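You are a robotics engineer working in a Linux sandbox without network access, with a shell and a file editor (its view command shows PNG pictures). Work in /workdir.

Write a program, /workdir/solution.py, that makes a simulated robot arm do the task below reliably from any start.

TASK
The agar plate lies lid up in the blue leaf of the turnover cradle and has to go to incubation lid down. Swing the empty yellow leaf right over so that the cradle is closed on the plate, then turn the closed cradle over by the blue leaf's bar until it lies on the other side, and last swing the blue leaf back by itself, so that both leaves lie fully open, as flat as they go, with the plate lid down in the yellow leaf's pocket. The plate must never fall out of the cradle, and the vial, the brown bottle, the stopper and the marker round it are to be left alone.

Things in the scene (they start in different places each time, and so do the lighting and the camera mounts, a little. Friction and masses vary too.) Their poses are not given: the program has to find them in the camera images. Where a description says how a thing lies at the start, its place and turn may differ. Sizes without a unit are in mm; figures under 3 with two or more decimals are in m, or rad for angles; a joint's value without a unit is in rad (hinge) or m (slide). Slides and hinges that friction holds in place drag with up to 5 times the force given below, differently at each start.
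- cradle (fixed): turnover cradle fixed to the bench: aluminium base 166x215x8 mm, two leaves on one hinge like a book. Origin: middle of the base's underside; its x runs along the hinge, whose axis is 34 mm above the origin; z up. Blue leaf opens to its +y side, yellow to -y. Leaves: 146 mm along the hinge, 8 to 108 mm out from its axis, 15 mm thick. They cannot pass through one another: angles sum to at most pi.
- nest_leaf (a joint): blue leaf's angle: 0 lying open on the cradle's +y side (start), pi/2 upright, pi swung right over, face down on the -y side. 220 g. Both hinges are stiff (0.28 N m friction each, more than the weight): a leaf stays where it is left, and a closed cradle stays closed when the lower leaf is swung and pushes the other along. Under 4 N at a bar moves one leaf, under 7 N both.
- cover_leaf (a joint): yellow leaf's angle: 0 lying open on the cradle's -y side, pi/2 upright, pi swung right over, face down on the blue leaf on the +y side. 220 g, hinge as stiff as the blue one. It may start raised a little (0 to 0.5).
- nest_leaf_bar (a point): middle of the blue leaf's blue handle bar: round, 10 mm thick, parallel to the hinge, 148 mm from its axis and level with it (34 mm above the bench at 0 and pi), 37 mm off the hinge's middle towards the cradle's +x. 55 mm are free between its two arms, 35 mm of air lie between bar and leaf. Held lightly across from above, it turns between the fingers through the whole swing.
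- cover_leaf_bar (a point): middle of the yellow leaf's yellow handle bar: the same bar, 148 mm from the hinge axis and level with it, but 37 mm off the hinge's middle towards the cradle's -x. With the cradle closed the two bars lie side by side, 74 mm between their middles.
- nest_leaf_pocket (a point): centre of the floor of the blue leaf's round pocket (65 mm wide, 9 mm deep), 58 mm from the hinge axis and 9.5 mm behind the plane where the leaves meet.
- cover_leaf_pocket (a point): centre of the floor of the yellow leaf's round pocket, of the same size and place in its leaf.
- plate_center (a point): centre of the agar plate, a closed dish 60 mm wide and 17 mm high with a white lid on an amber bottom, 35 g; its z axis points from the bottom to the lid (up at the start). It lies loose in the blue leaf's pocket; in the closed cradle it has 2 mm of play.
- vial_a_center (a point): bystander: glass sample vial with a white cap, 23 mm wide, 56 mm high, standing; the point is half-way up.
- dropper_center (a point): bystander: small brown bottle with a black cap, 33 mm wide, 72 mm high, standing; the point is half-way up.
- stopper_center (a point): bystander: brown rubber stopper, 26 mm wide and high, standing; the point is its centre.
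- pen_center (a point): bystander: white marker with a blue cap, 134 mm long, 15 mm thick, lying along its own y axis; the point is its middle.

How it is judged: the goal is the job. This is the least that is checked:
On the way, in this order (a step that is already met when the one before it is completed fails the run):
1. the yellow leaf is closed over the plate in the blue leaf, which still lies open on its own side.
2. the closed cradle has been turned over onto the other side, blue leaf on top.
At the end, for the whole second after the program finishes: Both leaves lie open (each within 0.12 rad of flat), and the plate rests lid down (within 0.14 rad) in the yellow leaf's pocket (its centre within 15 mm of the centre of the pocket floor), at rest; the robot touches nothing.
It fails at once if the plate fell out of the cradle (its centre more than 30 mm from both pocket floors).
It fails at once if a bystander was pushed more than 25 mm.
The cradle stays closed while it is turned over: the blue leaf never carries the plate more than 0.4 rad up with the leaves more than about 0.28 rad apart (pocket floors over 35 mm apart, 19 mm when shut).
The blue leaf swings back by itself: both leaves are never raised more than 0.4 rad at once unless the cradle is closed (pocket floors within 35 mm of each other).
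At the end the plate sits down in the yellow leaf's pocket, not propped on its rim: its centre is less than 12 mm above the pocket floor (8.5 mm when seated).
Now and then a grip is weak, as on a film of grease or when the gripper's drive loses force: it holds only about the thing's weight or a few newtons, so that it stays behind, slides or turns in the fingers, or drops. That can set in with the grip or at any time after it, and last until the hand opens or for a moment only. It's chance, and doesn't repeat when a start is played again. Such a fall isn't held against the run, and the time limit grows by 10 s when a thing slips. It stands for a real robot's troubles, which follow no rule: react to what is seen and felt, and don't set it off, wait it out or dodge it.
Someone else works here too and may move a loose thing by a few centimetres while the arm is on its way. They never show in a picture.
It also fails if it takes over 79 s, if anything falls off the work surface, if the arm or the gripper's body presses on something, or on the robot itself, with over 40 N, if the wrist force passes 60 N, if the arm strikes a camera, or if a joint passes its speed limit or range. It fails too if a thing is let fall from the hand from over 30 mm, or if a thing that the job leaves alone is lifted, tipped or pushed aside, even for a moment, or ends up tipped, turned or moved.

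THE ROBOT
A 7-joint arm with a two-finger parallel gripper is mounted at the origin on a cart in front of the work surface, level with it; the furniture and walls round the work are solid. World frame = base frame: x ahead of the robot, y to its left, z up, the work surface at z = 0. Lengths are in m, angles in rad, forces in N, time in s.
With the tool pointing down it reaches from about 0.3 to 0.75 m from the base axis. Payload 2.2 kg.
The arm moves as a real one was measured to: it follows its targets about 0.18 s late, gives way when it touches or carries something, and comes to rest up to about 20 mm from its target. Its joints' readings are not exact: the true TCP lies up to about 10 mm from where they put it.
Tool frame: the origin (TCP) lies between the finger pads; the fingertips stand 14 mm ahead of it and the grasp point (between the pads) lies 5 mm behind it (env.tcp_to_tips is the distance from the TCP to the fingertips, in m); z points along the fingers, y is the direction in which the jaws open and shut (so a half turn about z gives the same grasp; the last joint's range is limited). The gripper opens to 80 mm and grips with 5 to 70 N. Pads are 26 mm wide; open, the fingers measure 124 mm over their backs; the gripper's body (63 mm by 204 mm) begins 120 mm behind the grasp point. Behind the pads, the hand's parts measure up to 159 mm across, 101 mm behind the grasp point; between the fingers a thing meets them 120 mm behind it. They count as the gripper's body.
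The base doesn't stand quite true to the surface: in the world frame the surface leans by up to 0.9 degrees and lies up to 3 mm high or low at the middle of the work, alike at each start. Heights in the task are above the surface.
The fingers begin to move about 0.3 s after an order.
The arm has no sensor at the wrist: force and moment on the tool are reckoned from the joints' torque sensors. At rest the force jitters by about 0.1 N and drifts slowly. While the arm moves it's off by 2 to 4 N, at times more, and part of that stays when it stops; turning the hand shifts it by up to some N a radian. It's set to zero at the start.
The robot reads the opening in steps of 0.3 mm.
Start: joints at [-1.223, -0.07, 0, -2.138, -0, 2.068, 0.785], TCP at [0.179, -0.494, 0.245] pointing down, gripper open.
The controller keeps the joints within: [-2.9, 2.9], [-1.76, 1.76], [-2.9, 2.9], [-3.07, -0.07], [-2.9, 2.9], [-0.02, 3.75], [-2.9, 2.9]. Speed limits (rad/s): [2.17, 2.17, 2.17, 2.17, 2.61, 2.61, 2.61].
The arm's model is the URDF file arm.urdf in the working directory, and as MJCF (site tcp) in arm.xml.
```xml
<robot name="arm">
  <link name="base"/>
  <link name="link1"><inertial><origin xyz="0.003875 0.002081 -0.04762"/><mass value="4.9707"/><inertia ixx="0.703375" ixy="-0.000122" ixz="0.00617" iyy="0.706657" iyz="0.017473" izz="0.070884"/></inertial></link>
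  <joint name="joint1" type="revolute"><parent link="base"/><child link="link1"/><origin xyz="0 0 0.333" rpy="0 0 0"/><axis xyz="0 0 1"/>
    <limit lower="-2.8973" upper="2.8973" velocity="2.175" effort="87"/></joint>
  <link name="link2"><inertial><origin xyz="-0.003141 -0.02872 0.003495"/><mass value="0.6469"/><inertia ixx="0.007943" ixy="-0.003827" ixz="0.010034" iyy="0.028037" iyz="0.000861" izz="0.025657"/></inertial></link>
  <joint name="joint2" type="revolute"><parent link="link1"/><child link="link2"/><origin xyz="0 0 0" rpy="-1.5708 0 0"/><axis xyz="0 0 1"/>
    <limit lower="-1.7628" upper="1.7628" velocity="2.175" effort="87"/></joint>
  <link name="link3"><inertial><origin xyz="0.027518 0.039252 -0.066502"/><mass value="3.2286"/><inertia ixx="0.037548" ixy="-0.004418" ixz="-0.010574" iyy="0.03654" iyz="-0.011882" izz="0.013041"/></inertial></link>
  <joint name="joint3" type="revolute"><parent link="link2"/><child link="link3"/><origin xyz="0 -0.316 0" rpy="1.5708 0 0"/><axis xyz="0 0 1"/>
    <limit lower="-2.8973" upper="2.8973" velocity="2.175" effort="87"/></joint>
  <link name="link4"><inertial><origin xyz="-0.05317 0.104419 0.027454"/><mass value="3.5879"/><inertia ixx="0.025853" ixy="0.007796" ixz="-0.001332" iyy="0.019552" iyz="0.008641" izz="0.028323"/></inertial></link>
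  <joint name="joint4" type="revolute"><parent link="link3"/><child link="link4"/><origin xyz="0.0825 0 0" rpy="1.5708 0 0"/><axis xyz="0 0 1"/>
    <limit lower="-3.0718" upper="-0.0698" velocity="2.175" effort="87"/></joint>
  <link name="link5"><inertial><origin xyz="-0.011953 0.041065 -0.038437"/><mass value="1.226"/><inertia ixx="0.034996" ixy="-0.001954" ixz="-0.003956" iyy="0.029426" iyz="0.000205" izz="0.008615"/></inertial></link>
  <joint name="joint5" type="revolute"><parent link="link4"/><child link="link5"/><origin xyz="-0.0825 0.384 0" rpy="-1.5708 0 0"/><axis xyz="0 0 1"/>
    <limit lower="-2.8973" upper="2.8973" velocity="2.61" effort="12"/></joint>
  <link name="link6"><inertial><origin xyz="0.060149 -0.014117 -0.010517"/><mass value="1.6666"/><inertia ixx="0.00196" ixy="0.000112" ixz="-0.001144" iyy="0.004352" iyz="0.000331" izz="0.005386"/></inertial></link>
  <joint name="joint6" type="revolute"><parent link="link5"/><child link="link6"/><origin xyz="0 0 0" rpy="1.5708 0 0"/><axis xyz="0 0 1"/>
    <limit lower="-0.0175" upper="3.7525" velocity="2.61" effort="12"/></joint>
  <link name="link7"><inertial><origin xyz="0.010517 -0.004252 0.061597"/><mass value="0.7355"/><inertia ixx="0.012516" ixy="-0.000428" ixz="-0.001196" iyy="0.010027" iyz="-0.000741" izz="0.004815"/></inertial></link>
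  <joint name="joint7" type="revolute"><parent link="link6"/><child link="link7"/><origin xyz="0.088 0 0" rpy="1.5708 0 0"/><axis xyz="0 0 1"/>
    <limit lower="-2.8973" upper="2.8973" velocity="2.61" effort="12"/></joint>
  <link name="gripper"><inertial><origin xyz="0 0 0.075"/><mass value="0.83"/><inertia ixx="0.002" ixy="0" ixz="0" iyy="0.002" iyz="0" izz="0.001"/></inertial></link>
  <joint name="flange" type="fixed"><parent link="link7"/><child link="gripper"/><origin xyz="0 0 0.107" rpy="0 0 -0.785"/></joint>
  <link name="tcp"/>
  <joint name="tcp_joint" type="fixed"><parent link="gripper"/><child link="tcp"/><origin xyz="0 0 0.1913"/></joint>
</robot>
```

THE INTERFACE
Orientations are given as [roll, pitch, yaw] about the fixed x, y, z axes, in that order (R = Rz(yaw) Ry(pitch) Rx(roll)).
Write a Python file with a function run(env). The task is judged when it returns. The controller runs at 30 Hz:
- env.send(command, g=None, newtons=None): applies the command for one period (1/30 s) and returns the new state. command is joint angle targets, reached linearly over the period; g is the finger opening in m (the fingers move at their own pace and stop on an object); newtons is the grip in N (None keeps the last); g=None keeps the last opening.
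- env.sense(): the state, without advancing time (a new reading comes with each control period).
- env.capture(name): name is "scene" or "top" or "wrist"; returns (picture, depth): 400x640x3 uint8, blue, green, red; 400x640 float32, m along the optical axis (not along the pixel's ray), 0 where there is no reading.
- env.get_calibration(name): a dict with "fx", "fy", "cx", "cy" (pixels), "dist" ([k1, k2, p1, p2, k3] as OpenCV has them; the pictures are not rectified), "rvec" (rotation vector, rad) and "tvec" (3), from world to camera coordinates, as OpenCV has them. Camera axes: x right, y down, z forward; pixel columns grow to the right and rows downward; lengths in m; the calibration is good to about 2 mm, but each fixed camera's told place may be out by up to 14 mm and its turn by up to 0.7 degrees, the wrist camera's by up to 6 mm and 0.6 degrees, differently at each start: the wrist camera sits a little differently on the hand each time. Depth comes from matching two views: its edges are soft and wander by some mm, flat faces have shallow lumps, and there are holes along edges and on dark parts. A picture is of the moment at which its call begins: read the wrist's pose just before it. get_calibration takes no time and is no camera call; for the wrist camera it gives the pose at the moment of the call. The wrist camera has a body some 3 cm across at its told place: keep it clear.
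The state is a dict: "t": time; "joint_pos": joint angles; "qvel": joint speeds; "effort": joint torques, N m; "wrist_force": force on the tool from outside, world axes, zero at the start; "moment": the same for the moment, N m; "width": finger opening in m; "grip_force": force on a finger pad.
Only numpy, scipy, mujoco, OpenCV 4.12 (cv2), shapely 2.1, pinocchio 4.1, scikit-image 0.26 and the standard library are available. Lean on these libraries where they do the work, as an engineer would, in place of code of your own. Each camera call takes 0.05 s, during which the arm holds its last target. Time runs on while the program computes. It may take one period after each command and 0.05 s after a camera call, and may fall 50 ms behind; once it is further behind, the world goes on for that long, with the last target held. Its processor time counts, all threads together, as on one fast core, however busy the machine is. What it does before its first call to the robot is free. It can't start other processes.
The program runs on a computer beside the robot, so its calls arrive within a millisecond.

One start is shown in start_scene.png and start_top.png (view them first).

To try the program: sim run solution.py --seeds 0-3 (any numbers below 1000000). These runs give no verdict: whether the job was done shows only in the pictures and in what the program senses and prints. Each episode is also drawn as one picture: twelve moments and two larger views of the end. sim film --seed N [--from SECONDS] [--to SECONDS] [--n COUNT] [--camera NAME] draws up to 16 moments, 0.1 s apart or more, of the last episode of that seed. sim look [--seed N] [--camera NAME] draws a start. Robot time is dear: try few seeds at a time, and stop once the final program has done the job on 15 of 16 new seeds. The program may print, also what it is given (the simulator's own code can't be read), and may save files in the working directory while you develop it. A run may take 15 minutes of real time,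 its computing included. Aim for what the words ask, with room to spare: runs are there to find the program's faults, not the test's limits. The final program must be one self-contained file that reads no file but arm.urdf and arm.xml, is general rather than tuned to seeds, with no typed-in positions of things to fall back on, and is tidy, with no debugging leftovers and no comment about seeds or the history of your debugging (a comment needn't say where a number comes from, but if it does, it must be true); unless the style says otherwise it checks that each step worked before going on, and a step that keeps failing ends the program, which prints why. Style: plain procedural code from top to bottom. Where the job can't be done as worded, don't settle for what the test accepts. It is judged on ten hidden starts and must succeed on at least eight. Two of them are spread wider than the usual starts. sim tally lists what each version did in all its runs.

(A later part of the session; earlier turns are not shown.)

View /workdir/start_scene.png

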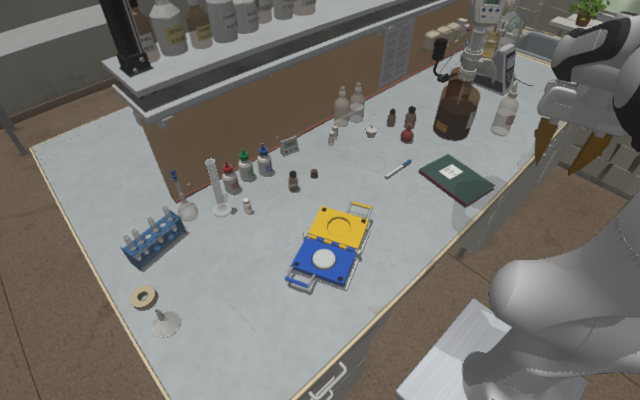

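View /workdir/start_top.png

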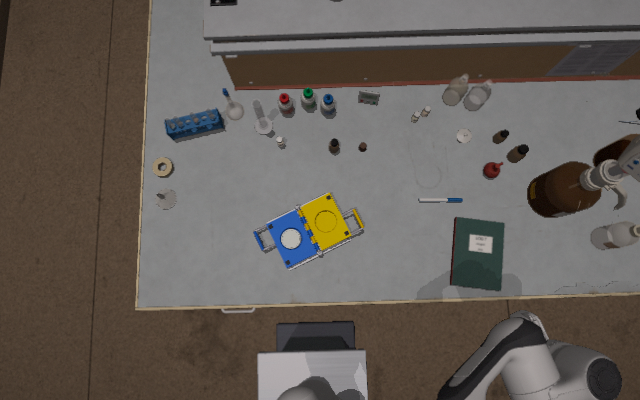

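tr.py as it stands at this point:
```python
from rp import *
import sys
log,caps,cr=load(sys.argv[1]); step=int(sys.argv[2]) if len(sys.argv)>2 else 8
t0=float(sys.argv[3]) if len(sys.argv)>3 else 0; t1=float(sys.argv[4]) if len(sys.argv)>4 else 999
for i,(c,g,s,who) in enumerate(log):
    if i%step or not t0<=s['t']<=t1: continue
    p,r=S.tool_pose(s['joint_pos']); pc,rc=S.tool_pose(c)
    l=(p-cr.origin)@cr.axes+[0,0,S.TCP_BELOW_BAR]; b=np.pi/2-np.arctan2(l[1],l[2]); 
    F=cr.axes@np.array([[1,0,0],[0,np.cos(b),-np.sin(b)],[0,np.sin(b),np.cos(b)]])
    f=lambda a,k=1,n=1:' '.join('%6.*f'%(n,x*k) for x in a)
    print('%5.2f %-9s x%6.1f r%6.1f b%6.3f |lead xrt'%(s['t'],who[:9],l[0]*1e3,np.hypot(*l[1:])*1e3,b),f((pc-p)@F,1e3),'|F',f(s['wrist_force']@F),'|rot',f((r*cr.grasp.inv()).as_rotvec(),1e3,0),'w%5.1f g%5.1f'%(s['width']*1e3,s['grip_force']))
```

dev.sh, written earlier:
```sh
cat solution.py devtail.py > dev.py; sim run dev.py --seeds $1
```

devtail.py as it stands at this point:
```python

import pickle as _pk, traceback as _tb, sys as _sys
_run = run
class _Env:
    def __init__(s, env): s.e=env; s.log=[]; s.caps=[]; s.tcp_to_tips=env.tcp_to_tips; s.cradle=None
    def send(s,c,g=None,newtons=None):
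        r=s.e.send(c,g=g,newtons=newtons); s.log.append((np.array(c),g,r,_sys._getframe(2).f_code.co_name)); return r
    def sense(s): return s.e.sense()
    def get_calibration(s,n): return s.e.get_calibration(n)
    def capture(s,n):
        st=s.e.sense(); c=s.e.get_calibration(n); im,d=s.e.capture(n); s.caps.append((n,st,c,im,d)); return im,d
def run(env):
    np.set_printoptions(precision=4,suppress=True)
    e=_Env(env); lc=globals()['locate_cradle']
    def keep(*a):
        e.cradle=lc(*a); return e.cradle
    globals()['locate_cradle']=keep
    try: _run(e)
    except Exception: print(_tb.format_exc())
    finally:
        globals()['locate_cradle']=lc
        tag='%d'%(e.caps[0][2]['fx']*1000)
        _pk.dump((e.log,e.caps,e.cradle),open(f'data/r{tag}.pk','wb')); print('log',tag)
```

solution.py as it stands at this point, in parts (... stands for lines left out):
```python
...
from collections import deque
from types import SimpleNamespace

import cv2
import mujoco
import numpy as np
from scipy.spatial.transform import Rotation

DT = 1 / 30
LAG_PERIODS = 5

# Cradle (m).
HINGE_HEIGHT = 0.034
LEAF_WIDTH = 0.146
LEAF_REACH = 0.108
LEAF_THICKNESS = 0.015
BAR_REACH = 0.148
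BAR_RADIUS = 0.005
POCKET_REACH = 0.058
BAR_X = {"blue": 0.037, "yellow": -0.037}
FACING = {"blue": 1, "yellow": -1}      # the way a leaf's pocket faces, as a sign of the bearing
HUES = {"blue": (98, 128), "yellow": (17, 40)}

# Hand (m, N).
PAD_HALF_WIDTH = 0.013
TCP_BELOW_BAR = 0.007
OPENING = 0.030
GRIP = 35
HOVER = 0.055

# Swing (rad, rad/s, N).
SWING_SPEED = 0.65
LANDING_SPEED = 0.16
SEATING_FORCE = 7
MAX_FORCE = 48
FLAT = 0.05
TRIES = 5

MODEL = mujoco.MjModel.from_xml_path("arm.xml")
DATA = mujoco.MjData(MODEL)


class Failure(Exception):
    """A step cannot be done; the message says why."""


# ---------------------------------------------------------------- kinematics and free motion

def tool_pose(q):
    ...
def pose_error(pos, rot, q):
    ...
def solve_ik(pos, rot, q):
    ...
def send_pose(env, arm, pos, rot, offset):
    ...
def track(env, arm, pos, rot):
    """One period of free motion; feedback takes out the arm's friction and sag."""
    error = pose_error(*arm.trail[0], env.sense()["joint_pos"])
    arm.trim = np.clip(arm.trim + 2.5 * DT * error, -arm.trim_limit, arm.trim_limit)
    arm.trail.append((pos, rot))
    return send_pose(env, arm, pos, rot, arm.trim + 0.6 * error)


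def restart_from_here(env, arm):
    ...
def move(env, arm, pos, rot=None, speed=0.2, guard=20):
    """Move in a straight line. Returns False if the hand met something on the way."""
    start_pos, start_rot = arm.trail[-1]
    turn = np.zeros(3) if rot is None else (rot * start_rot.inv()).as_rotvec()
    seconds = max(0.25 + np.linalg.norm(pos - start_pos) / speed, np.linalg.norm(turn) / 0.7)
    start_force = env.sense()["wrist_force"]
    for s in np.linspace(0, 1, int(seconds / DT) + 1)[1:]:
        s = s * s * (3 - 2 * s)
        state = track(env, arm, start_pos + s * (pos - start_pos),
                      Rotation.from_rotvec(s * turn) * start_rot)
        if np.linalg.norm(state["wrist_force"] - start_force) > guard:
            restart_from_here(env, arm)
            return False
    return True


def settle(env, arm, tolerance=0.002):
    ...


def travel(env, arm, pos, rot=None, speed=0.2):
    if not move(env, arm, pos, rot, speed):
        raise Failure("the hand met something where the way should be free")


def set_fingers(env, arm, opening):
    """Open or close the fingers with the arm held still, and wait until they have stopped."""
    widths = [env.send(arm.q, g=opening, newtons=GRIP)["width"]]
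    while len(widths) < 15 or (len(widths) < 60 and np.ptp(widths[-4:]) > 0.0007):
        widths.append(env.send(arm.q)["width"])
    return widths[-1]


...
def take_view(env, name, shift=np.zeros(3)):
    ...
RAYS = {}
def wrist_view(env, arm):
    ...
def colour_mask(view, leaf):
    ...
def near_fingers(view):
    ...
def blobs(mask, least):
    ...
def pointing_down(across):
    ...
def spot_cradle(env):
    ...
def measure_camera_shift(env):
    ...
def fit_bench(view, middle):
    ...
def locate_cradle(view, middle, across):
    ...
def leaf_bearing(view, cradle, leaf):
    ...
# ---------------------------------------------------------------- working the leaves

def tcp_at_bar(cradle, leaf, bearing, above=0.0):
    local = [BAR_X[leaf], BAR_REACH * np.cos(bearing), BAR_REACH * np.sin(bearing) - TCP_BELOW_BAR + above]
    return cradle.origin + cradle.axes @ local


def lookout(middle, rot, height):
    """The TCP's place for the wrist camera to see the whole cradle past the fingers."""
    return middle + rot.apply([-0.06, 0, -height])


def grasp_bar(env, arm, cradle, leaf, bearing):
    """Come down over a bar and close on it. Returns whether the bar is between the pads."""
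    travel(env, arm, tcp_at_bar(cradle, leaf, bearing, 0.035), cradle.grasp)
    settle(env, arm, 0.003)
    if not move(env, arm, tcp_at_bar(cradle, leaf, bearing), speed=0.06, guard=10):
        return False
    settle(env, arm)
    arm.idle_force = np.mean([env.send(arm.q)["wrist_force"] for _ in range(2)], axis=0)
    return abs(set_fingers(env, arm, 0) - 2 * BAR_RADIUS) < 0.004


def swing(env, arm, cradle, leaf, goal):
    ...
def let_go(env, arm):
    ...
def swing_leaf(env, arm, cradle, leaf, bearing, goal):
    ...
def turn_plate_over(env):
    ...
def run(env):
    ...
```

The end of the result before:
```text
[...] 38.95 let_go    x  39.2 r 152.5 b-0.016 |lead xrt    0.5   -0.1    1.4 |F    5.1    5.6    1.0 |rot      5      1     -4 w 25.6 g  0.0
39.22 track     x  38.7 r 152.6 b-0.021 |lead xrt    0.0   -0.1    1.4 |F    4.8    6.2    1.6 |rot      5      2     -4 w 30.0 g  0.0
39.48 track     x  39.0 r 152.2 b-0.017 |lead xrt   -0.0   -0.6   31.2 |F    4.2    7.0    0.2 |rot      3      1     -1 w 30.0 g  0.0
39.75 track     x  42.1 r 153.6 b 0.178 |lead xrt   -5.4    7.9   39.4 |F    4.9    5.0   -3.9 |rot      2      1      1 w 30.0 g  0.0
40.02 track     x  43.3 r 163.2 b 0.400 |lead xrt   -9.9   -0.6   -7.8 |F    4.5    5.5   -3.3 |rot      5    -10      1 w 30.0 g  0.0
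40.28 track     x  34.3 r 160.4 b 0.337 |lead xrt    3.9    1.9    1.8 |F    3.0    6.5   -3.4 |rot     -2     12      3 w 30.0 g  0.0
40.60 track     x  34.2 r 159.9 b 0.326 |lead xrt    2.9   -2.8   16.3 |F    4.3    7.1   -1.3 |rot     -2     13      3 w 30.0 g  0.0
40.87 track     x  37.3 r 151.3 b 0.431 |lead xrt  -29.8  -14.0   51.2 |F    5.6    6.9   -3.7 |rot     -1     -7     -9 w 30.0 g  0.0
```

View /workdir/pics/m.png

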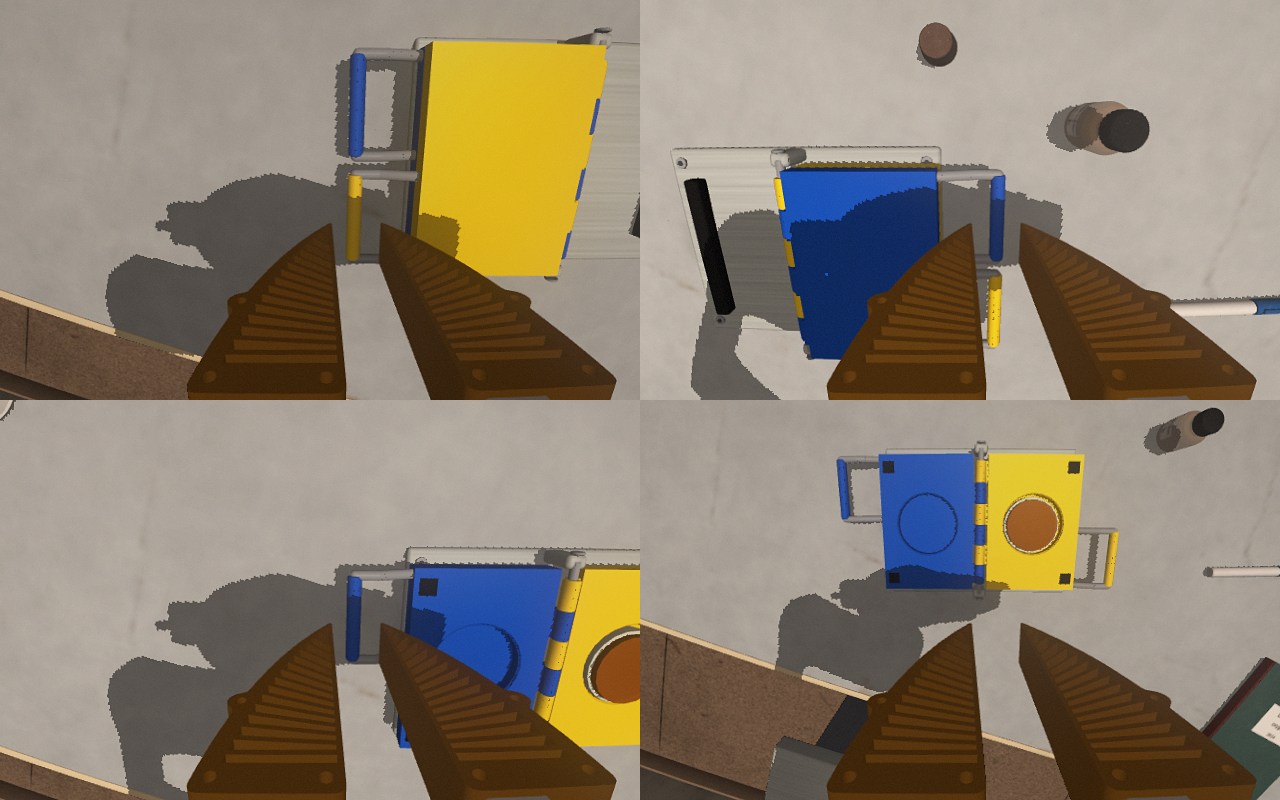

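```bash
cd /workdir; python3 - <<'E'
s=open('solution.py').read()
s=s.replace('''    arm.trim = np.clip(arm.trim + 2.5 * DT * error, -arm.trim_limit, arm.trim_limit)
''','''    arm.trim += 2.5 * DT * np.clip(error, -TRIM_INPUT, TRIM_INPUT)
    arm.trim = np.clip(arm.trim, -TRIM_LIMIT, TRIM_LIMIT)
''')
s=s.replace('''LAG_PERIODS = 5
''','''LAG_PERIODS = 5

# Feedback trim on the tool's place (m) and turn (rad): the largest error it heeds, and its limit.
TRIM_INPUT = np.repeat([0.003, 0.015], 3)
TRIM_LIMIT = np.repeat([0.025, 0.15], 3)
''')
s=s.replace("0.25 + np.linalg.norm(pos - start_pos) / speed","0.4 + np.linalg.norm(pos - start_pos) / speed")
s=s.replace("def set_fingers(env, arm, opening):","def set_fingers(env, arm, opening, newtons=None):").replace("newtons=GRIP)","newtons=newtons)")
s=s.replace('''RAYS = {}


''','').replace('''DATA = mujoco.MjData(MODEL)
''','''DATA = mujoco.MjData(MODEL)
RAYS = {}                               # per camera: each pixel's ray in the camera's axes
''')
s=s.replace('''OPENING = 0.030
GRIP = 35
''','''OPENING = 0.028
HELD_WIDTH = (0.0025, 0.013)            # the pads give by some mm round the bar
GRIPS = (35, 35, 45, 55, 55)            # one for each try at a swing
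''').replace("MAX_FORCE = 48\nFLAT = 0.05\nTRIES = 5\n","MAX_FORCE = 38\nFLAT = 0.04\n")
s=s.replace('''def set_fingers(''','''def travel_over(env, arm, pos):
    """Travel to pos, rising to its height first if that is above the hand."""
    here = arm.trail[-1][0]
    if pos[2] > here[2] + 0.01:
        travel(env, arm, np.r_[here[:2], pos[2]])
    travel(env, arm, pos)


def set_fingers(''')
s=s[:s.index("def grasp_bar")]+'''def holding(state):
    return HELD_WIDTH[0] < state["width"] < HELD_WIDTH[1]


def grasp_bar(env, arm, cradle, leaf, bearing, grip):
    """Come down over a bar and close on it. Returns whether the bar is between the pads."""
    # The hand keeps a little to the outside, which clears the inner finger's back of the leaves.
    pos = tcp_at_bar(cradle, leaf, bearing) + 0.002 * np.cos(bearing) * cradle.axes[:, 1]
    travel_over(env, arm, pos + [0, 0, HOVER])
    settle(env, arm, 0.003)
    if not move(env, arm, pos, speed=0.06, guard=10):
        return False
    settle(env, arm)
    arm.idle_force = np.mean([env.send(arm.q)["wrist_force"] for _ in range(2)], axis=0)
    set_fingers(env, arm, 0, grip)
    return holding(env.sense())


def swing(env, arm, cradle, leaf, goal):
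    """Carry the held bar round the hinge to its stop. Returns None, or what went wrong.

    The arm is used as a spring: its target runs ahead of the hand along the arc's tangent, so
    that it pulls only the way the bar can go, and it gives way to any force along the radius.
    """
    centre = cradle.origin - cradle.axes[:, 2] * TCP_BELOW_BAR
    way = 1 if goal > np.pi / 2 else -1
    state = env.sense()
    aim, speed, give = None, 0.0, 0.0
    drags, grips = deque(maxlen=15), deque([state["grip_force"]], maxlen=4)
    arm.trim[:3] = 0
    for _ in range(int(12 / DT)):
        x, y, z = (tool_pose(state["joint_pos"])[0] - centre) @ cradle.axes
        bearing = np.pi / 2 - np.arctan2(y, z)
        to_go = (goal - bearing) * way
        outward = cradle.axes @ [0, np.cos(bearing), np.sin(bearing)]
        onward = way * np.cross(cradle.axes[:, 0], outward)
        force = state["wrist_force"] - arm.idle_force
        drag = -force @ onward
        grips.append(state["grip_force"])

        if not holding(state) or max(grips) < 12 or abs(np.hypot(y, z) - BAR_REACH) > 0.014:
            return "the bar slipped"
        if np.linalg.norm(force) > MAX_FORCE:
            return "the leaf is blocked"
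        if to_go > 0.12:
            drags.append(drag)
        elif to_go < -0.07 or drag > max(drags, default=20) + SEATING_FORCE:
            return None

        speed = min(speed + 1.2 * DT, SWING_SPEED, max(LANDING_SPEED, 1.3 * to_go))
        aim = (bearing if aim is None else aim) + way * speed * DT
        give = np.clip(give + 0.0012 * DT * (force @ outward), -0.008, 0.008)
        target = tcp_at_bar(cradle, leaf, bearing)
        tilt = pose_error(target, cradle.grasp, state["joint_pos"])[3:]
        arm.trim[3:] = np.clip(arm.trim[3:] + 2.5 * DT * tilt, -TRIM_LIMIT[3:], TRIM_LIMIT[3:])
        lead = onward * way * (aim - bearing) * BAR_REACH + outward * give
        state = send_pose(env, arm, target + lead, cradle.grasp, arm.trim)
    return "the leaf moved too slowly"


def let_go(env, arm):
    """Stop pushing, open the fingers and rise clear of the bar."""
    restart_from_here(env, arm)
    arm.trim[:] = 0
    for _ in range(5):
        send_pose(env, arm, *arm.trail[-1], arm.trim)
    set_fingers(env, arm, OPENING)
    restart_from_here(env, arm)
    travel(env, arm, arm.trail[-1][0] + [0, 0, HOVER], speed=0.12)
    settle(env, arm, 0.01)


def overview(env, arm, cradle):
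    """A wrist view from above the middle of the cradle."""
    travel_over(env, arm, lookout(cradle.origin, cradle.grasp))
    settle(env, arm, 0.01)
    return wrist_view(env, arm)


def find_leaf(env, arm, cradle, leaf):
    """A leaf's bearing, seen from where the hand is or else from above the cradle."""
    bearing = leaf_bearing(wrist_view(env, arm), cradle, leaf)
    if bearing is None:
        bearing = leaf_bearing(overview(env, arm, cradle), cradle, leaf)
    if bearing is None:
        raise Failure(f"the {leaf} leaf is not to be seen")
    return bearing


def swing_leaf(env, arm, cradle, leaf, bearing, goal):
    """Bring a leaf from a bearing to the goal, taking its bar anew until it is seen to be there."""
    for grip in GRIPS:
        held = grasp_bar(env, arm, cradle, leaf, bearing, grip)
        trouble = swing(env, arm, cradle, leaf, goal) if held else "the bar was not caught"
        let_go(env, arm)
        bearing = find_leaf(env, arm, cradle, leaf)
        short = goal - bearing if goal > np.pi / 2 else bearing - goal
        print(f"{env.sense()['t']:.1f} s, {leaf} leaf: {trouble or 'swung'}; {short:.3f} rad short of its goal.")
        if short < (FLAT / 2 if trouble else FLAT):
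            return
    raise Failure(f"the {leaf} leaf did not get to its goal in {len(GRIPS)} tries")


def turn_plate_over(env):
    q = np.array(env.sense()["joint_pos"])
    arm = SimpleNamespace(q=q, trail=deque([tool_pose(q)] * LAG_PERIODS, LAG_PERIODS), trim=np.zeros(6),
                          camera_shift=np.zeros(3), idle_force=np.zeros(3))

    middle, across = spot_cradle(env)
    rot = pointing_down(across)
    travel(env, arm, lookout(middle, rot), rot, speed=0.25)
    settle(env, arm, 0.005)
    arm.camera_shift = measure_camera_shift(env)
    view = wrist_view(env, arm)
    cradle = locate_cradle(view, middle, across)
    if cradle is None:
        raise Failure("the wrist camera does not show the open blue leaf")
    bearing = leaf_bearing(view, cradle, "yellow")
    print(arm.camera_shift, cradle.origin, cradle.axes[:, 0], cradle.axes[:, 2], bearing, leaf_bearing(view, cradle, "blue"))
    env.send(arm.q, g=OPENING)
    travel(env, arm, tcp_at_bar(cradle, "yellow", bearing, HOVER), cradle.grasp)

    swing_leaf(env, arm, cradle, "yellow", bearing, 0)
    swing_leaf(env, arm, cradle, "blue", 0, np.pi)
    swing_leaf(env, arm, cradle, "blue", np.pi, 0)

    view = overview(env, arm, cradle)
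    print(leaf_bearing(view, cradle, "blue"), leaf_bearing(view, cradle, "yellow"))


def run(env):
    try:
        turn_plate_over(env)
    except Failure as why:
        print(f"Stopped: {why}.")
'''
s=s.replace("def lookout(middle, rot, height):","def lookout(middle, rot):").replace("[-0.06, 0, -height]","[-0.06, 0, -0.19]")
s=s.replace('''def grasp_bar(env, arm, cradle, leaf, bearing, grip):''','''def grasp_bar(env, arm, cradle, leaf, bearing, grip):''')
s=s.replace('''    travel(env, arm, tcp_at_bar(cradle, "yellow", bearing, HOVER), cradle.grasp)
''','').replace("def travel_over(env, arm, pos):","def travel_over(env, arm, pos, rot):").replace("    travel(env, arm, pos)\n","    travel(env, arm, pos, rot)\n").replace("pos + [0, 0, HOVER])\n    settle(env, arm, 0.003)","pos + [0, 0, HOVER], cradle.grasp)\n    settle(env, arm, 0.003)").replace("lookout(cradle.origin, cradle.grasp))","lookout(cradle.origin, cradle.grasp), cradle.grasp)")
open('solution.py','w').write(s)
E
sh dev.sh 2-5
```

```text
seed 2: ran (44.5 s, 0.05 s of it while the program computed)
  peaks (forces smoothed over 0.04 s; joint_speed as a share of its limit): {'wrist_N': 20.97, 'joint_speed': 0.35}
  printed:
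    [ 0.0053 -0.0018  0.001 ] [0.6441 0.0053 0.0372] [ 0.9996 -0.0186  0.0208] [-0.0204  0.0222  0.9995] 3.0040000000000027 -0.00399999999999992
    16.5 s, yellow leaf: swung; 0.020 rad short of its goal.
    29.1 s, blue leaf: swung; -0.030 rad short of its goal.
    40.5 s, blue leaf: swung; 0.012 rad short of its goal.
    -0.00399999999999992 3.148000000000003
    log 456582
seed 3: ran (42.62 s)
  peaks (forces smoothed over 0.04 s; joint_speed as a share of its limit): {'wrist_N': 21.01, 'joint_speed': 0.38}
  printed:
    [ 0.001  -0.0009  0.0032] [ 0.47   -0.0142  0.0342] [ 0.9993 -0.0325  0.0164] [-0.016   0.013   0.9998] 2.7720000000000025 -0.00399999999999992
    14.8 s, yellow leaf: swung; 0.012 rad short of its goal.
    27.4 s, blue leaf: swung; 0.002 rad short of its goal.
    38.7 s, blue leaf: swung; 0.004 rad short of its goal.
    -0.00399999999999992 3.148000000000003
    log 456582
seed 4: ran (42.35 s)
  peaks (forces smoothed over 0.04 s; joint_speed as a share of its limit): {'wrist_N': 18.93, 'joint_speed': 0.42}
  printed:
    [-0.0003 -0.0005 -0.0024] [0.5384 0.1026 0.0331] [ 0.9822 -0.1868  0.021 ] [-0.0191  0.0115  0.9998] 2.7080000000000024 -0.00399999999999992
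    15.1 s, yellow leaf: swung; 0.012 rad short of its goal.
    27.5 s, blue leaf: swung; -0.006 rad short of its goal.
    38.4 s, blue leaf: swung; 0.004 rad short of its goal.
    -0.00399999999999992 3.140000000000003
    log 456582
seed 5: ran (43.52 s)
  peaks (forces smoothed over 0.04 s; joint_speed as a share of its limit): {'wrist_N': 13.42, 'joint_speed': 0.4}
  printed:
    [-0.0033 -0.002  -0.    ] [ 0.5687 -0.0269  0.035 ] [ 0.8947 -0.4459  0.0257] [-0.0196  0.0182  0.9996] 3.1160000000000028 -0.00399999999999992
    16.2 s, yellow leaf: swung; 0.012 rad short of its goal.
    28.2 s, blue leaf: swung; -0.014 rad short of its goal.
    39.6 s, blue leaf: swung; 0.004 rad short of its goal.
    -0.00399999999999992 3.148000000000003
    log 456582
seed 2 drawn, picture: /workdir/pics/film_7_2.png
seed 3 drawn, picture: /workdir/pics/film_7_3.png
seed 4 drawn, picture: /workdir/pics/film_7_4.png
seed 5 drawn, picture: /workdir/pics/film_7_5.png
4 run
```

```bash
cd /workdir; python3 tr.py 456582 6 13 30 | cut -c1-150; python3 -c "
import cv2,numpy as np
cv2.imwrite('pics/m.png',np.vstack([cv2.imread(f'pics/film_7_{i}.png')[675:] for i in (2,3,4,5)]))
for i in range(1,7):
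    h=cv2.cvtColor(cv2.imread(f'pics/look_{i}.png'),cv2.COLOR_BGR2HSV)[150:280,220:380].reshape(-1,3)
    b=h[(h[:,0]>95)&(h[:,0]<130)&(h[:,1]>70)]; y=h[(h[:,0]>10)&(h[:,0]<45)&(h[:,1]>90)]
    print(np.percentile(b,[10,50,90],axis=0).T.tolist(),np.percentile(y,[10,50,90],axis=0).T.tolist(),np.median(h,0))
"
```

View /workdir/pics/m.png

```text
13.18 swing     x -39.0 r 151.8 b 0.300 |lead xrt    2.0    4.7  -24.8 |F    1.1   -0.3    5.8 |rot      5     -2      1 w  6.6 g 35.0
13.38 swing     x -39.2 r 151.9 b 0.189 |lead xrt    2.2    4.4  -18.0 |F    0.4   -0.8    5.2 |rot      5     -1      1 w  6.6 g 35.0
13.58 swing     x -39.3 r 152.0 b 0.117 |lead xrt    2.3    4.2  -13.3 |F   -0.0    0.2    5.8 |rot      4      0      1 w  6.6 g 35.0
13.78 swing     x -39.4 r 152.0 b 0.076 |lead xrt    2.4    4.0  -12.0 |F    1.2    0.7    5.3 |rot      4      1     -0 w  6.6 g 35.0
13.98 swing     x -39.5 r 152.1 b 0.046 |lead xrt    2.5    4.0  -12.4 |F    0.6   -0.7    7.9 |rot      4      1     -1 w  6.6 g 35.0
14.18 swing     x -39.5 r 152.2 b 0.015 |lead xrt    2.5    3.9  -12.6 |F    0.1   -0.1    6.3 |rot      4      0     -2 w  6.6 g 35.0
14.38 let_go    x -39.4 r 152.3 b-0.004 |lead xrt   -0.0   -0.0   -0.1 |F   -2.7   -3.3   10.2 |rot      5      0     -2 w  6.6 g 35.0
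14.58 let_go    x -39.3 r 152.4 b-0.002 |lead xrt   -0.1   -0.1   -0.2 |F   -2.2   -2.8    5.4 |rot      5     -0     -2 w  6.6 g 35.0
14.78 let_go    x -39.3 r 152.4 b-0.002 |lead xrt   -0.1   -0.1   -0.3 |F   -2.1   -3.0    5.5 |rot      5     -0     -2 w  6.6 g 35.0
14.98 let_go    x -40.0 r 151.9 b-0.013 |lead xrt    0.6    0.4    1.4 |F   -0.6   -2.4    1.5 |rot      4      3     -2 w 22.4 g  0.0
15.18 let_go    x -40.5 r 151.6 b-0.020 |lead xrt    1.0    0.7    2.4 |F   -0.8   -2.1    1.3 |rot      4      4     -2 w 27.8 g  0.0
15.38 track     x -40.5 r 151.5 b-0.021 |lead xrt    0.4   -0.1    8.5 |F   -0.6   -2.3    0.6 |rot      4      4     -2 w 28.1 g  0.0
15.58 track     x -39.7 r 151.9 b-0.009 |lead xrt   -0.1   -0.9   31.6 |F   -0.2   -1.4   -1.6 |rot      3      1     -1 w 28.1 g  0.0
15.78 track     x -37.4 r 153.8 b 0.110 |lead xrt   -4.1    0.6   35.8 |F    0.4   -0.9   -1.5 |rot      4     -5      0 w 28.1 g  0.0
15.98 track     x -37.5 r 158.1 b 0.278 |lead xrt   -4.4    1.7   15.4 |F    0.9   -2.3    1.0 |rot      3     -5      1 w 28.1 g  0.0
16.23 track     x -37.9 r 160.5 b 0.336 |lead xrt   -4.3   -1.1    3.5 |F    0.9   -2.5   -1.2 |rot      3     -5      2 w 28.1 g  0.0
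16.43 track     x -38.4 r 160.0 b 0.336 |lead xrt   14.1   -0.5    4.1 |F    1.9   -2.3   -0.8 |rot      2     -3      2 w 28.1 g  0.0
16.63 track     x -27.7 r 159.1 b 0.353 |lead xrt   42.3    0.0    1.9 |F   -3.1   -1.0    1.2 |rot     -2     -2     -6 w 28.1 g  0.0
16.83 track     x   7.6 r 157.3 b 0.383 |lead xrt   32.1    1.3   -5.2 |F   -1.6   -1.6    2.7 |rot     -3     -4     -8 w 28.1 g  0.0
17.03 track     x  35.3 r 153.7 b 0.357 |lead xrt    6.4    8.4   -0.2 |F    0.2   -3.9    0.3 |rot     -3     -2     -6 w 28.1 g  0.0
17.23 track     x  40.8 r 156.3 b 0.327 |lead xrt   -2.2    6.4    9.0 |F    0.0   -1.3    0.1 |rot     -4      0     -4 w 28.1 g  0.0
17.43 track     x  40.8 r 158.4 b 0.331 |lead xrt   -3.5    3.7    9.2 |F   -0.6   -2.0    0.3 |rot     -3     -1     -2 w 28.1 g  0.0
17.63 track     x  40.6 r 158.3 b 0.331 |lead xrt   -4.4    4.2   10.7 |F   -0.7   -2.2   -0.2 |rot     -4     -0     -1 w 28.1 g  0.0
17.83 track     x  40.6 r 158.4 b 0.334 |lead xrt   -5.4    4.6   11.5 |F   -0.8   -2.6   -1.4 |rot     -4     -0     -1 w 28.1 g  0.0
18.03 track     x  40.6 r 158.9 b 0.343 |lead xrt   -6.6    4.2   10.0 |F    0.4   -2.3   -1.2 |rot     -3     -1     -0 w 28.1 g  0.0
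18.23 track     x  40.6 r 159.1 b 0.346 |lead xrt   -7.9    1.9    3.6 |F    0.2   -3.5   -0.6 |rot     -3     -1      0 w 28.1 g  0.0
18.43 track     x  38.9 r 157.7 b 0.338 |lead xrt   -6.8   -1.2   -8.9 |F    1.2   -1.1    0.6 |rot     -4      3      1 w 28.1 g  0.0
18.63 track     x  33.8 r 151.8 b 0.282 |lead xrt    1.5    3.6  -15.7 |F   -0.3   -2.4    2.1 |rot     -6     18      1 w 28.1 g  0.0
18.83 track     x  35.4 r 149.8 b 0.179 |lead xrt   -0.1    5.0  -11.6 |F   -0.2   -2.0    2.0 |rot     -4     10      1 w 28.1 g  0.0
19.03 track     x  35.6 r 148.5 b 0.086 |lead xrt   -0.1    6.7   -6.4 |F   -0.3   -1.8    1.8 |rot     -4      8      1 w 28.1 g  0.0
19.23 track     x  36.1 r 148.7 b 0.027 |lead xrt   -0.5    7.0   -2.5 |F   -1.1   -1.3    1.5 |rot     -3      5      1 w 28.1 g  0.0
19.43 swing_lea x  36.2 r 149.1 b-0.003 |lead xrt   -0.4    6.8    2.3 |F    1.8   -1.8    1.5 |rot     -2      4      1 w 28.1 g  0.0
19.63 grasp_bar x  36.3 r 149.3 b-0.005 |lead xrt   -0.5    6.6    2.5 |F    2.6   -1.9    2.2 |rot     -2      4      1 w 28.1 g  0.0
19.83 grasp_bar x  36.4 r 149.3 b-0.005 |lead xrt   -0.6    6.6    2.5 |F    2.5   -1.9    2.3 |rot     -2      3      1 w 21.8 g  0.0
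20.03 grasp_bar x  36.2 r 152.0 b-0.003 |lead xrt   -0.4    3.9    2.2 |F    1.5   -1.8    0.7 |rot      3     -1      0 w  6.6 g 35.0
20.23 swing     x  36.3 r 151.8 b-0.003 |lead xrt    0.7   -3.9    2.0 |F    0.5   -0.3    1.3 |rot      3     -1      2 w  6.6 g 35.0
20.43 swing     x  36.3 r 151.8 b-0.003 |lead xrt    0.7   -3.7   10.9 |F    0.5   -0.8    1.1 |rot      3     -1      3 w  6.6 g 35.0
20.63 swing     x  36.5 r 151.9 b-0.001 |lead xrt    0.5   -3.5   26.5 |F    1.3   -0.1   -5.5 |rot      3     -1      3 w  6.6 g 35.0
20.83 swing     x  36.7 r 152.0 b 0.011 |lead xrt    0.3   -3.2   44.0 |F   -0.7   -1.3   -9.5 |rot      3     -2      3 w  6.6 g 35.0
21.03 swing     x  36.8 r 151.9 b 0.097 |lead xrt    0.2   -2.4   50.5 |F    0.6   -1.9  -10.9 |rot      3     -0      2 w  6.6 g 35.0
21.23 swing     x  37.0 r 151.6 b 0.234 |lead xrt   -0.0   -2.2   49.4 |F    0.9   -2.3  -10.1 |rot      2      5     -2 w  6.6 g 35.0
21.43 swing     x  37.3 r 151.3 b 0.367 |lead xrt   -0.3   -2.4   49.1 |F   -1.5   -2.0  -10.6 |rot      3      4     -2 w  6.6 g 35.0
21.63 swing     x  37.6 r 151.2 b 0.497 |lead xrt   -0.6   -2.5   49.0 |F   -1.3   -1.7   -9.7 |rot      3     -2     -0 w  6.6 g 35.0
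21.83 swing     x  37.8 r 151.1 b 0.631 |lead xrt   -0.8   -2.7   48.4 |F   -2.0   -1.2  -10.9 |rot      4     -6      1 w  6.6 g 35.0
22.03 swing     x  38.0 r 151.2 b 0.765 |lead xrt   -1.0   -2.9   47.8 |F   -1.7   -1.8   -8.4 |rot      5     -7      2 w  6.6 g 35.0
22.23 swing     x  38.2 r 151.2 b 0.897 |lead xrt   -1.3   -3.1   47.6 |F   -3.5    0.2  -11.2 |rot      7     -8      1 w  6.6 g 35.0
22.43 swing     x  38.4 r 151.2 b 1.027 |lead xrt   -1.4   -3.0   47.6 |F   -2.1    1.2   -7.9 |rot      8     -7      1 w  6.6 g 35.0
22.63 swing     x  38.6 r 151.1 b 1.157 |lead xrt   -1.6   -2.9   47.6 |F   -2.9    1.5   -8.8 |rot      8     -7      1 w  6.6 g 35.0
22.83 swing     x  38.8 r 151.4 b 1.287 |lead xrt   -1.8   -2.9   47.5 |F   -3.4    1.2   -7.8 |rot      8     -6      0 w  6.6 g 35.0
23.03 swing     x  38.9 r 151.3 b 1.420 |lead xrt   -1.9   -2.5   47.1 |F   -3.1    2.8   -7.9 |rot      7     -5     -1 w  6.6 g 35.0
23.23 swing     x  39.0 r 151.3 b 1.557 |lead xrt   -2.0   -2.1   46.0 |F   -4.2    5.8   -7.3 |rot      7     -2     -2 w  6.6 g 35.0
23.43 swing     x  38.8 r 151.7 b 1.700 |lead xrt   -1.8   -1.8   44.1 |F   -0.4    2.7   -8.5 |rot      8      5     -4 w  6.6 g 35.0
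23.63 swing     x  38.9 r 151.0 b 1.847 |lead xrt   -1.9   -0.7   41.6 |F   -2.0    4.3   -6.9 |rot      6     11     -5 w  6.6 g 35.0
23.83 swing     x  39.0 r 149.9 b 1.996 |lead xrt   -2.0    0.9   38.8 |F    0.3    3.7   -6.0 |rot     -1      9     -4 w  6.6 g 35.0
24.03 swing     x  39.0 r 149.0 b 2.145 |lead xrt   -2.0    2.3   36.0 |F   -1.0    3.5   -5.3 |rot     -5      5     -3 w  6.6 g 35.0
24.23 swing     x  39.0 r 148.4 b 2.279 |lead xrt   -2.0    2.9   35.3 |F    0.7   -0.0   -5.6 |rot     -7     -5     -1 w  6.6 g 35.0
24.43 swing     x  38.9 r 147.7 b 2.404 |lead xrt   -1.9    3.2   36.1 |F    0.2   -0.1   -8.2 |rot     -8    -10      0 w  6.6 g 35.0
24.63 swing     x  38.9 r 147.0 b 2.541 |lead xrt   -1.9    3.5   35.0 |F    1.0    1.9   -6.4 |rot     -7     -6      0 w  6.6 g 35.0
24.83 swing     x  38.8 r 146.5 b 2.683 |lead xrt   -1.8    3.8   33.2 |F    1.2    0.2   -5.8 |rot     -5     -0     -0 w  6.6 g 35.0
25.03 swing     x  38.7 r 146.2 b 2.821 |lead xrt   -1.7    3.8   28.2 |F    0.9    1.6   -8.6 |rot     -4      3     -1 w  6.6 g 35.0
25.23 swing     x  38.6 r 146.0 b 2.936 |lead xrt   -1.6    3.7   21.6 |F    0.7    3.0   -6.5 |rot     -3      5     -1 w  6.6 g 35.0
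25.43 swing     x  38.5 r 146.0 b 3.013 |lead xrt   -1.5    3.7   16.7 |F   -0.0    2.3   -8.0 |rot     -3      6     -1 w  6.6 g 35.0
25.63 swing     x  38.5 r 146.0 b 3.059 |lead xrt   -1.5    3.8   14.8 |F   -0.5    2.7   -8.3 |rot     -3      5      0 w  6.6 g 35.0
25.83 swing     x  38.5 r 146.0 b 3.090 |lead xrt   -1.5    3.9   14.9 |F   -0.6    2.4   -8.4 |rot     -4      3      1 w  6.6 g 35.0
26.03 swing     x  38.5 r 146.0 b 3.120 |lead xrt   -1.5    4.0   15.1 |F    0.4    1.3   -7.4 |rot     -4      2      2 w  6.6 g 35.0
26.23 swing     x  38.4 r 146.1 b 3.153 |lead xrt   -1.4    3.9   15.0 |F    0.7    1.0   -7.1 |rot     -4      1      2 w  6.6 g 35.0
26.43 let_go    x  38.6 r 146.1 b 3.168 |lead xrt   -0.1    0.0    0.1 |F   -1.6    1.1  -10.2 |rot     -4      1      3 w  6.6 g 35.0
26.63 let_go    x  38.7 r 146.1 b 3.167 |lead xrt   -0.2    0.0    0.3 |F   -1.8    0.9   -5.8 |rot     -4      0      3 w  6.6 g 35.0
26.83 let_go    x  38.7 r 146.1 b 3.167 |lead xrt   -0.2    0.0    0.3 |F   -0.2    0.8   -1.5 |rot     -4      0      3 w  7.9 g  5.0
27.03 let_go    x  37.7 r 146.3 b 3.178 |lead xrt    0.7   -0.1   -1.4 |F    1.6    1.2   -0.5 |rot     -3      3      3 w 25.3 g  0.0
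27.23 track     x  37.3 r 146.3 b 3.183 |lead xrt    0.0    0.0   -0.3 |F    2.0    1.4   -0.4 |rot     -3      4      3 w 27.8 g  0.0
27.43 track     x  37.2 r 146.4 b 3.184 |lead xrt    0.4   -0.4  -11.5 |F    2.1    1.4   -0.4 |rot     -3      5      3 w 28.1 g  0.0
27.63 track     x  39.1 r 146.1 b 3.161 |lead xrt   -1.4   -0.3  -34.5 |F   -0.6    2.5    1.0 |rot     -5     -1      2 w 28.1 g  0.0
27.83 track     x  40.5 r 147.6 b 3.017 |lead xrt   -4.7    4.3  -33.1 |F    0.1    3.3    1.8 |rot     -5     -2      1 w 28.1 g  0.0
28.03 track     x  40.8 r 152.9 b 2.853 |lead xrt   -5.8    3.5  -11.4 |F   -0.1    2.5    0.5 |rot     -5     -5     -1 w 28.1 g  0.0
28.28 track     x  39.8 r 155.0 b 2.813 |lead xrt   -5.3    1.2   -2.9 |F    0.8    0.7    2.9 |rot     -4     -4     -2 w 28.1 g  0.0
28.48 track     x  39.2 r 155.0 b 2.815 |lead xrt   -4.7    4.9   -6.2 |F    0.7    1.4    1.6 |rot     -3     -2     -3 w 28.1 g  0.0
28.68 track     x  38.7 r 157.1 b 2.821 |lead xrt   -4.4    6.5  -11.7 |F   -0.8    1.1    0.0 |rot     -2      0     -4 w 28.1 g  0.0
28.88 track     x  38.7 r 160.2 b 2.813 |lead xrt   -4.4    2.8  -12.0 |F    0.1    2.1    1.3 |rot     -1      1     -3 w 28.1 g  0.0
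29.08 track     x  39.0 r 161.0 b 2.798 |lead xrt   -5.3    0.4   -6.8 |F    0.1    1.7    2.1 |rot     -1     -1     -3 w 28.1 g  0.0
29.28 track     x  38.8 r 160.9 b 2.799 |lead xrt   -5.5   -3.7    3.0 |F    0.4    1.4    1.4 |rot     -1     -0     -2 w 28.1 g  0.0
29.48 track     x  34.4 r 159.5 b 2.833 |lead xrt    1.0   -8.0   12.5 |F    1.5    3.2   -1.5 |rot      3     10     -1 w 28.1 g  0.0
29.68 track     x  33.8 r 155.6 b 2.920 |lead xrt    3.8   -7.1   12.3 |F   -0.1    2.3   -2.1 |rot      5     12     -1 w 28.1 g  0.0
29.88 track     x  35.0 r 152.5 b 3.019 |lead xrt    2.4   -5.3    7.9 |F    0.7    2.6   -0.7 |rot      3      8     -1 w 28.1 g  0.0
[[107.0, 108.0, 108.0], [168.0, 210.0, 217.0], [107.0, 146.0, 148.0]] [[23.0, 24.0, 24.0], [255.0, 255.0, 255.0], [152.0, 193.0, 194.0]] [ 21.  30. 141.]
[[109.0, 109.0, 110.0], [174.0, 204.0, 212.0], [112.4, 143.0, 147.0]] [[24.0, 25.0, 26.0], [232.0, 255.0, 255.0], [132.5, 194.0, 195.0]] [ 21.  18. 153.]
[[108.0, 109.0, 110.0], [135.0, 174.0, 185.0], [125.0, 162.0, 168.0]] [[23.0, 23.0, 23.0], [255.0, 255.0, 255.0], [145.9, 174.0, 175.0]] [ 15.   7. 144.]
[[107.0, 108.0, 109.0], [171.0, 210.0, 216.0], [128.0, 163.0, 166.0]] [[25.0, 27.0, 28.0], [251.20000000000002, 255.0, 255.0], [124.0, 163.0, 165.0]] [ 23.  13. 155.]
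[[108.0, 108.0, 110.0], [168.0, 204.0, 211.0], [120.0, 160.0, 164.0]] [[28.0, 30.0, 30.0], [229.0, 255.0, 255.0], [144.0, 161.0, 162.0]] [ 18.  26. 156.]
[[110.0, 111.0, 112.0], [138.0, 168.0, 171.0], [119.0, 147.0, 148.0]] [[26.0, 28.0, 28.0], [188.9, 227.0, 234.0], [129.0, 146.0, 147.0]] [ 15.   4. 135.]
```

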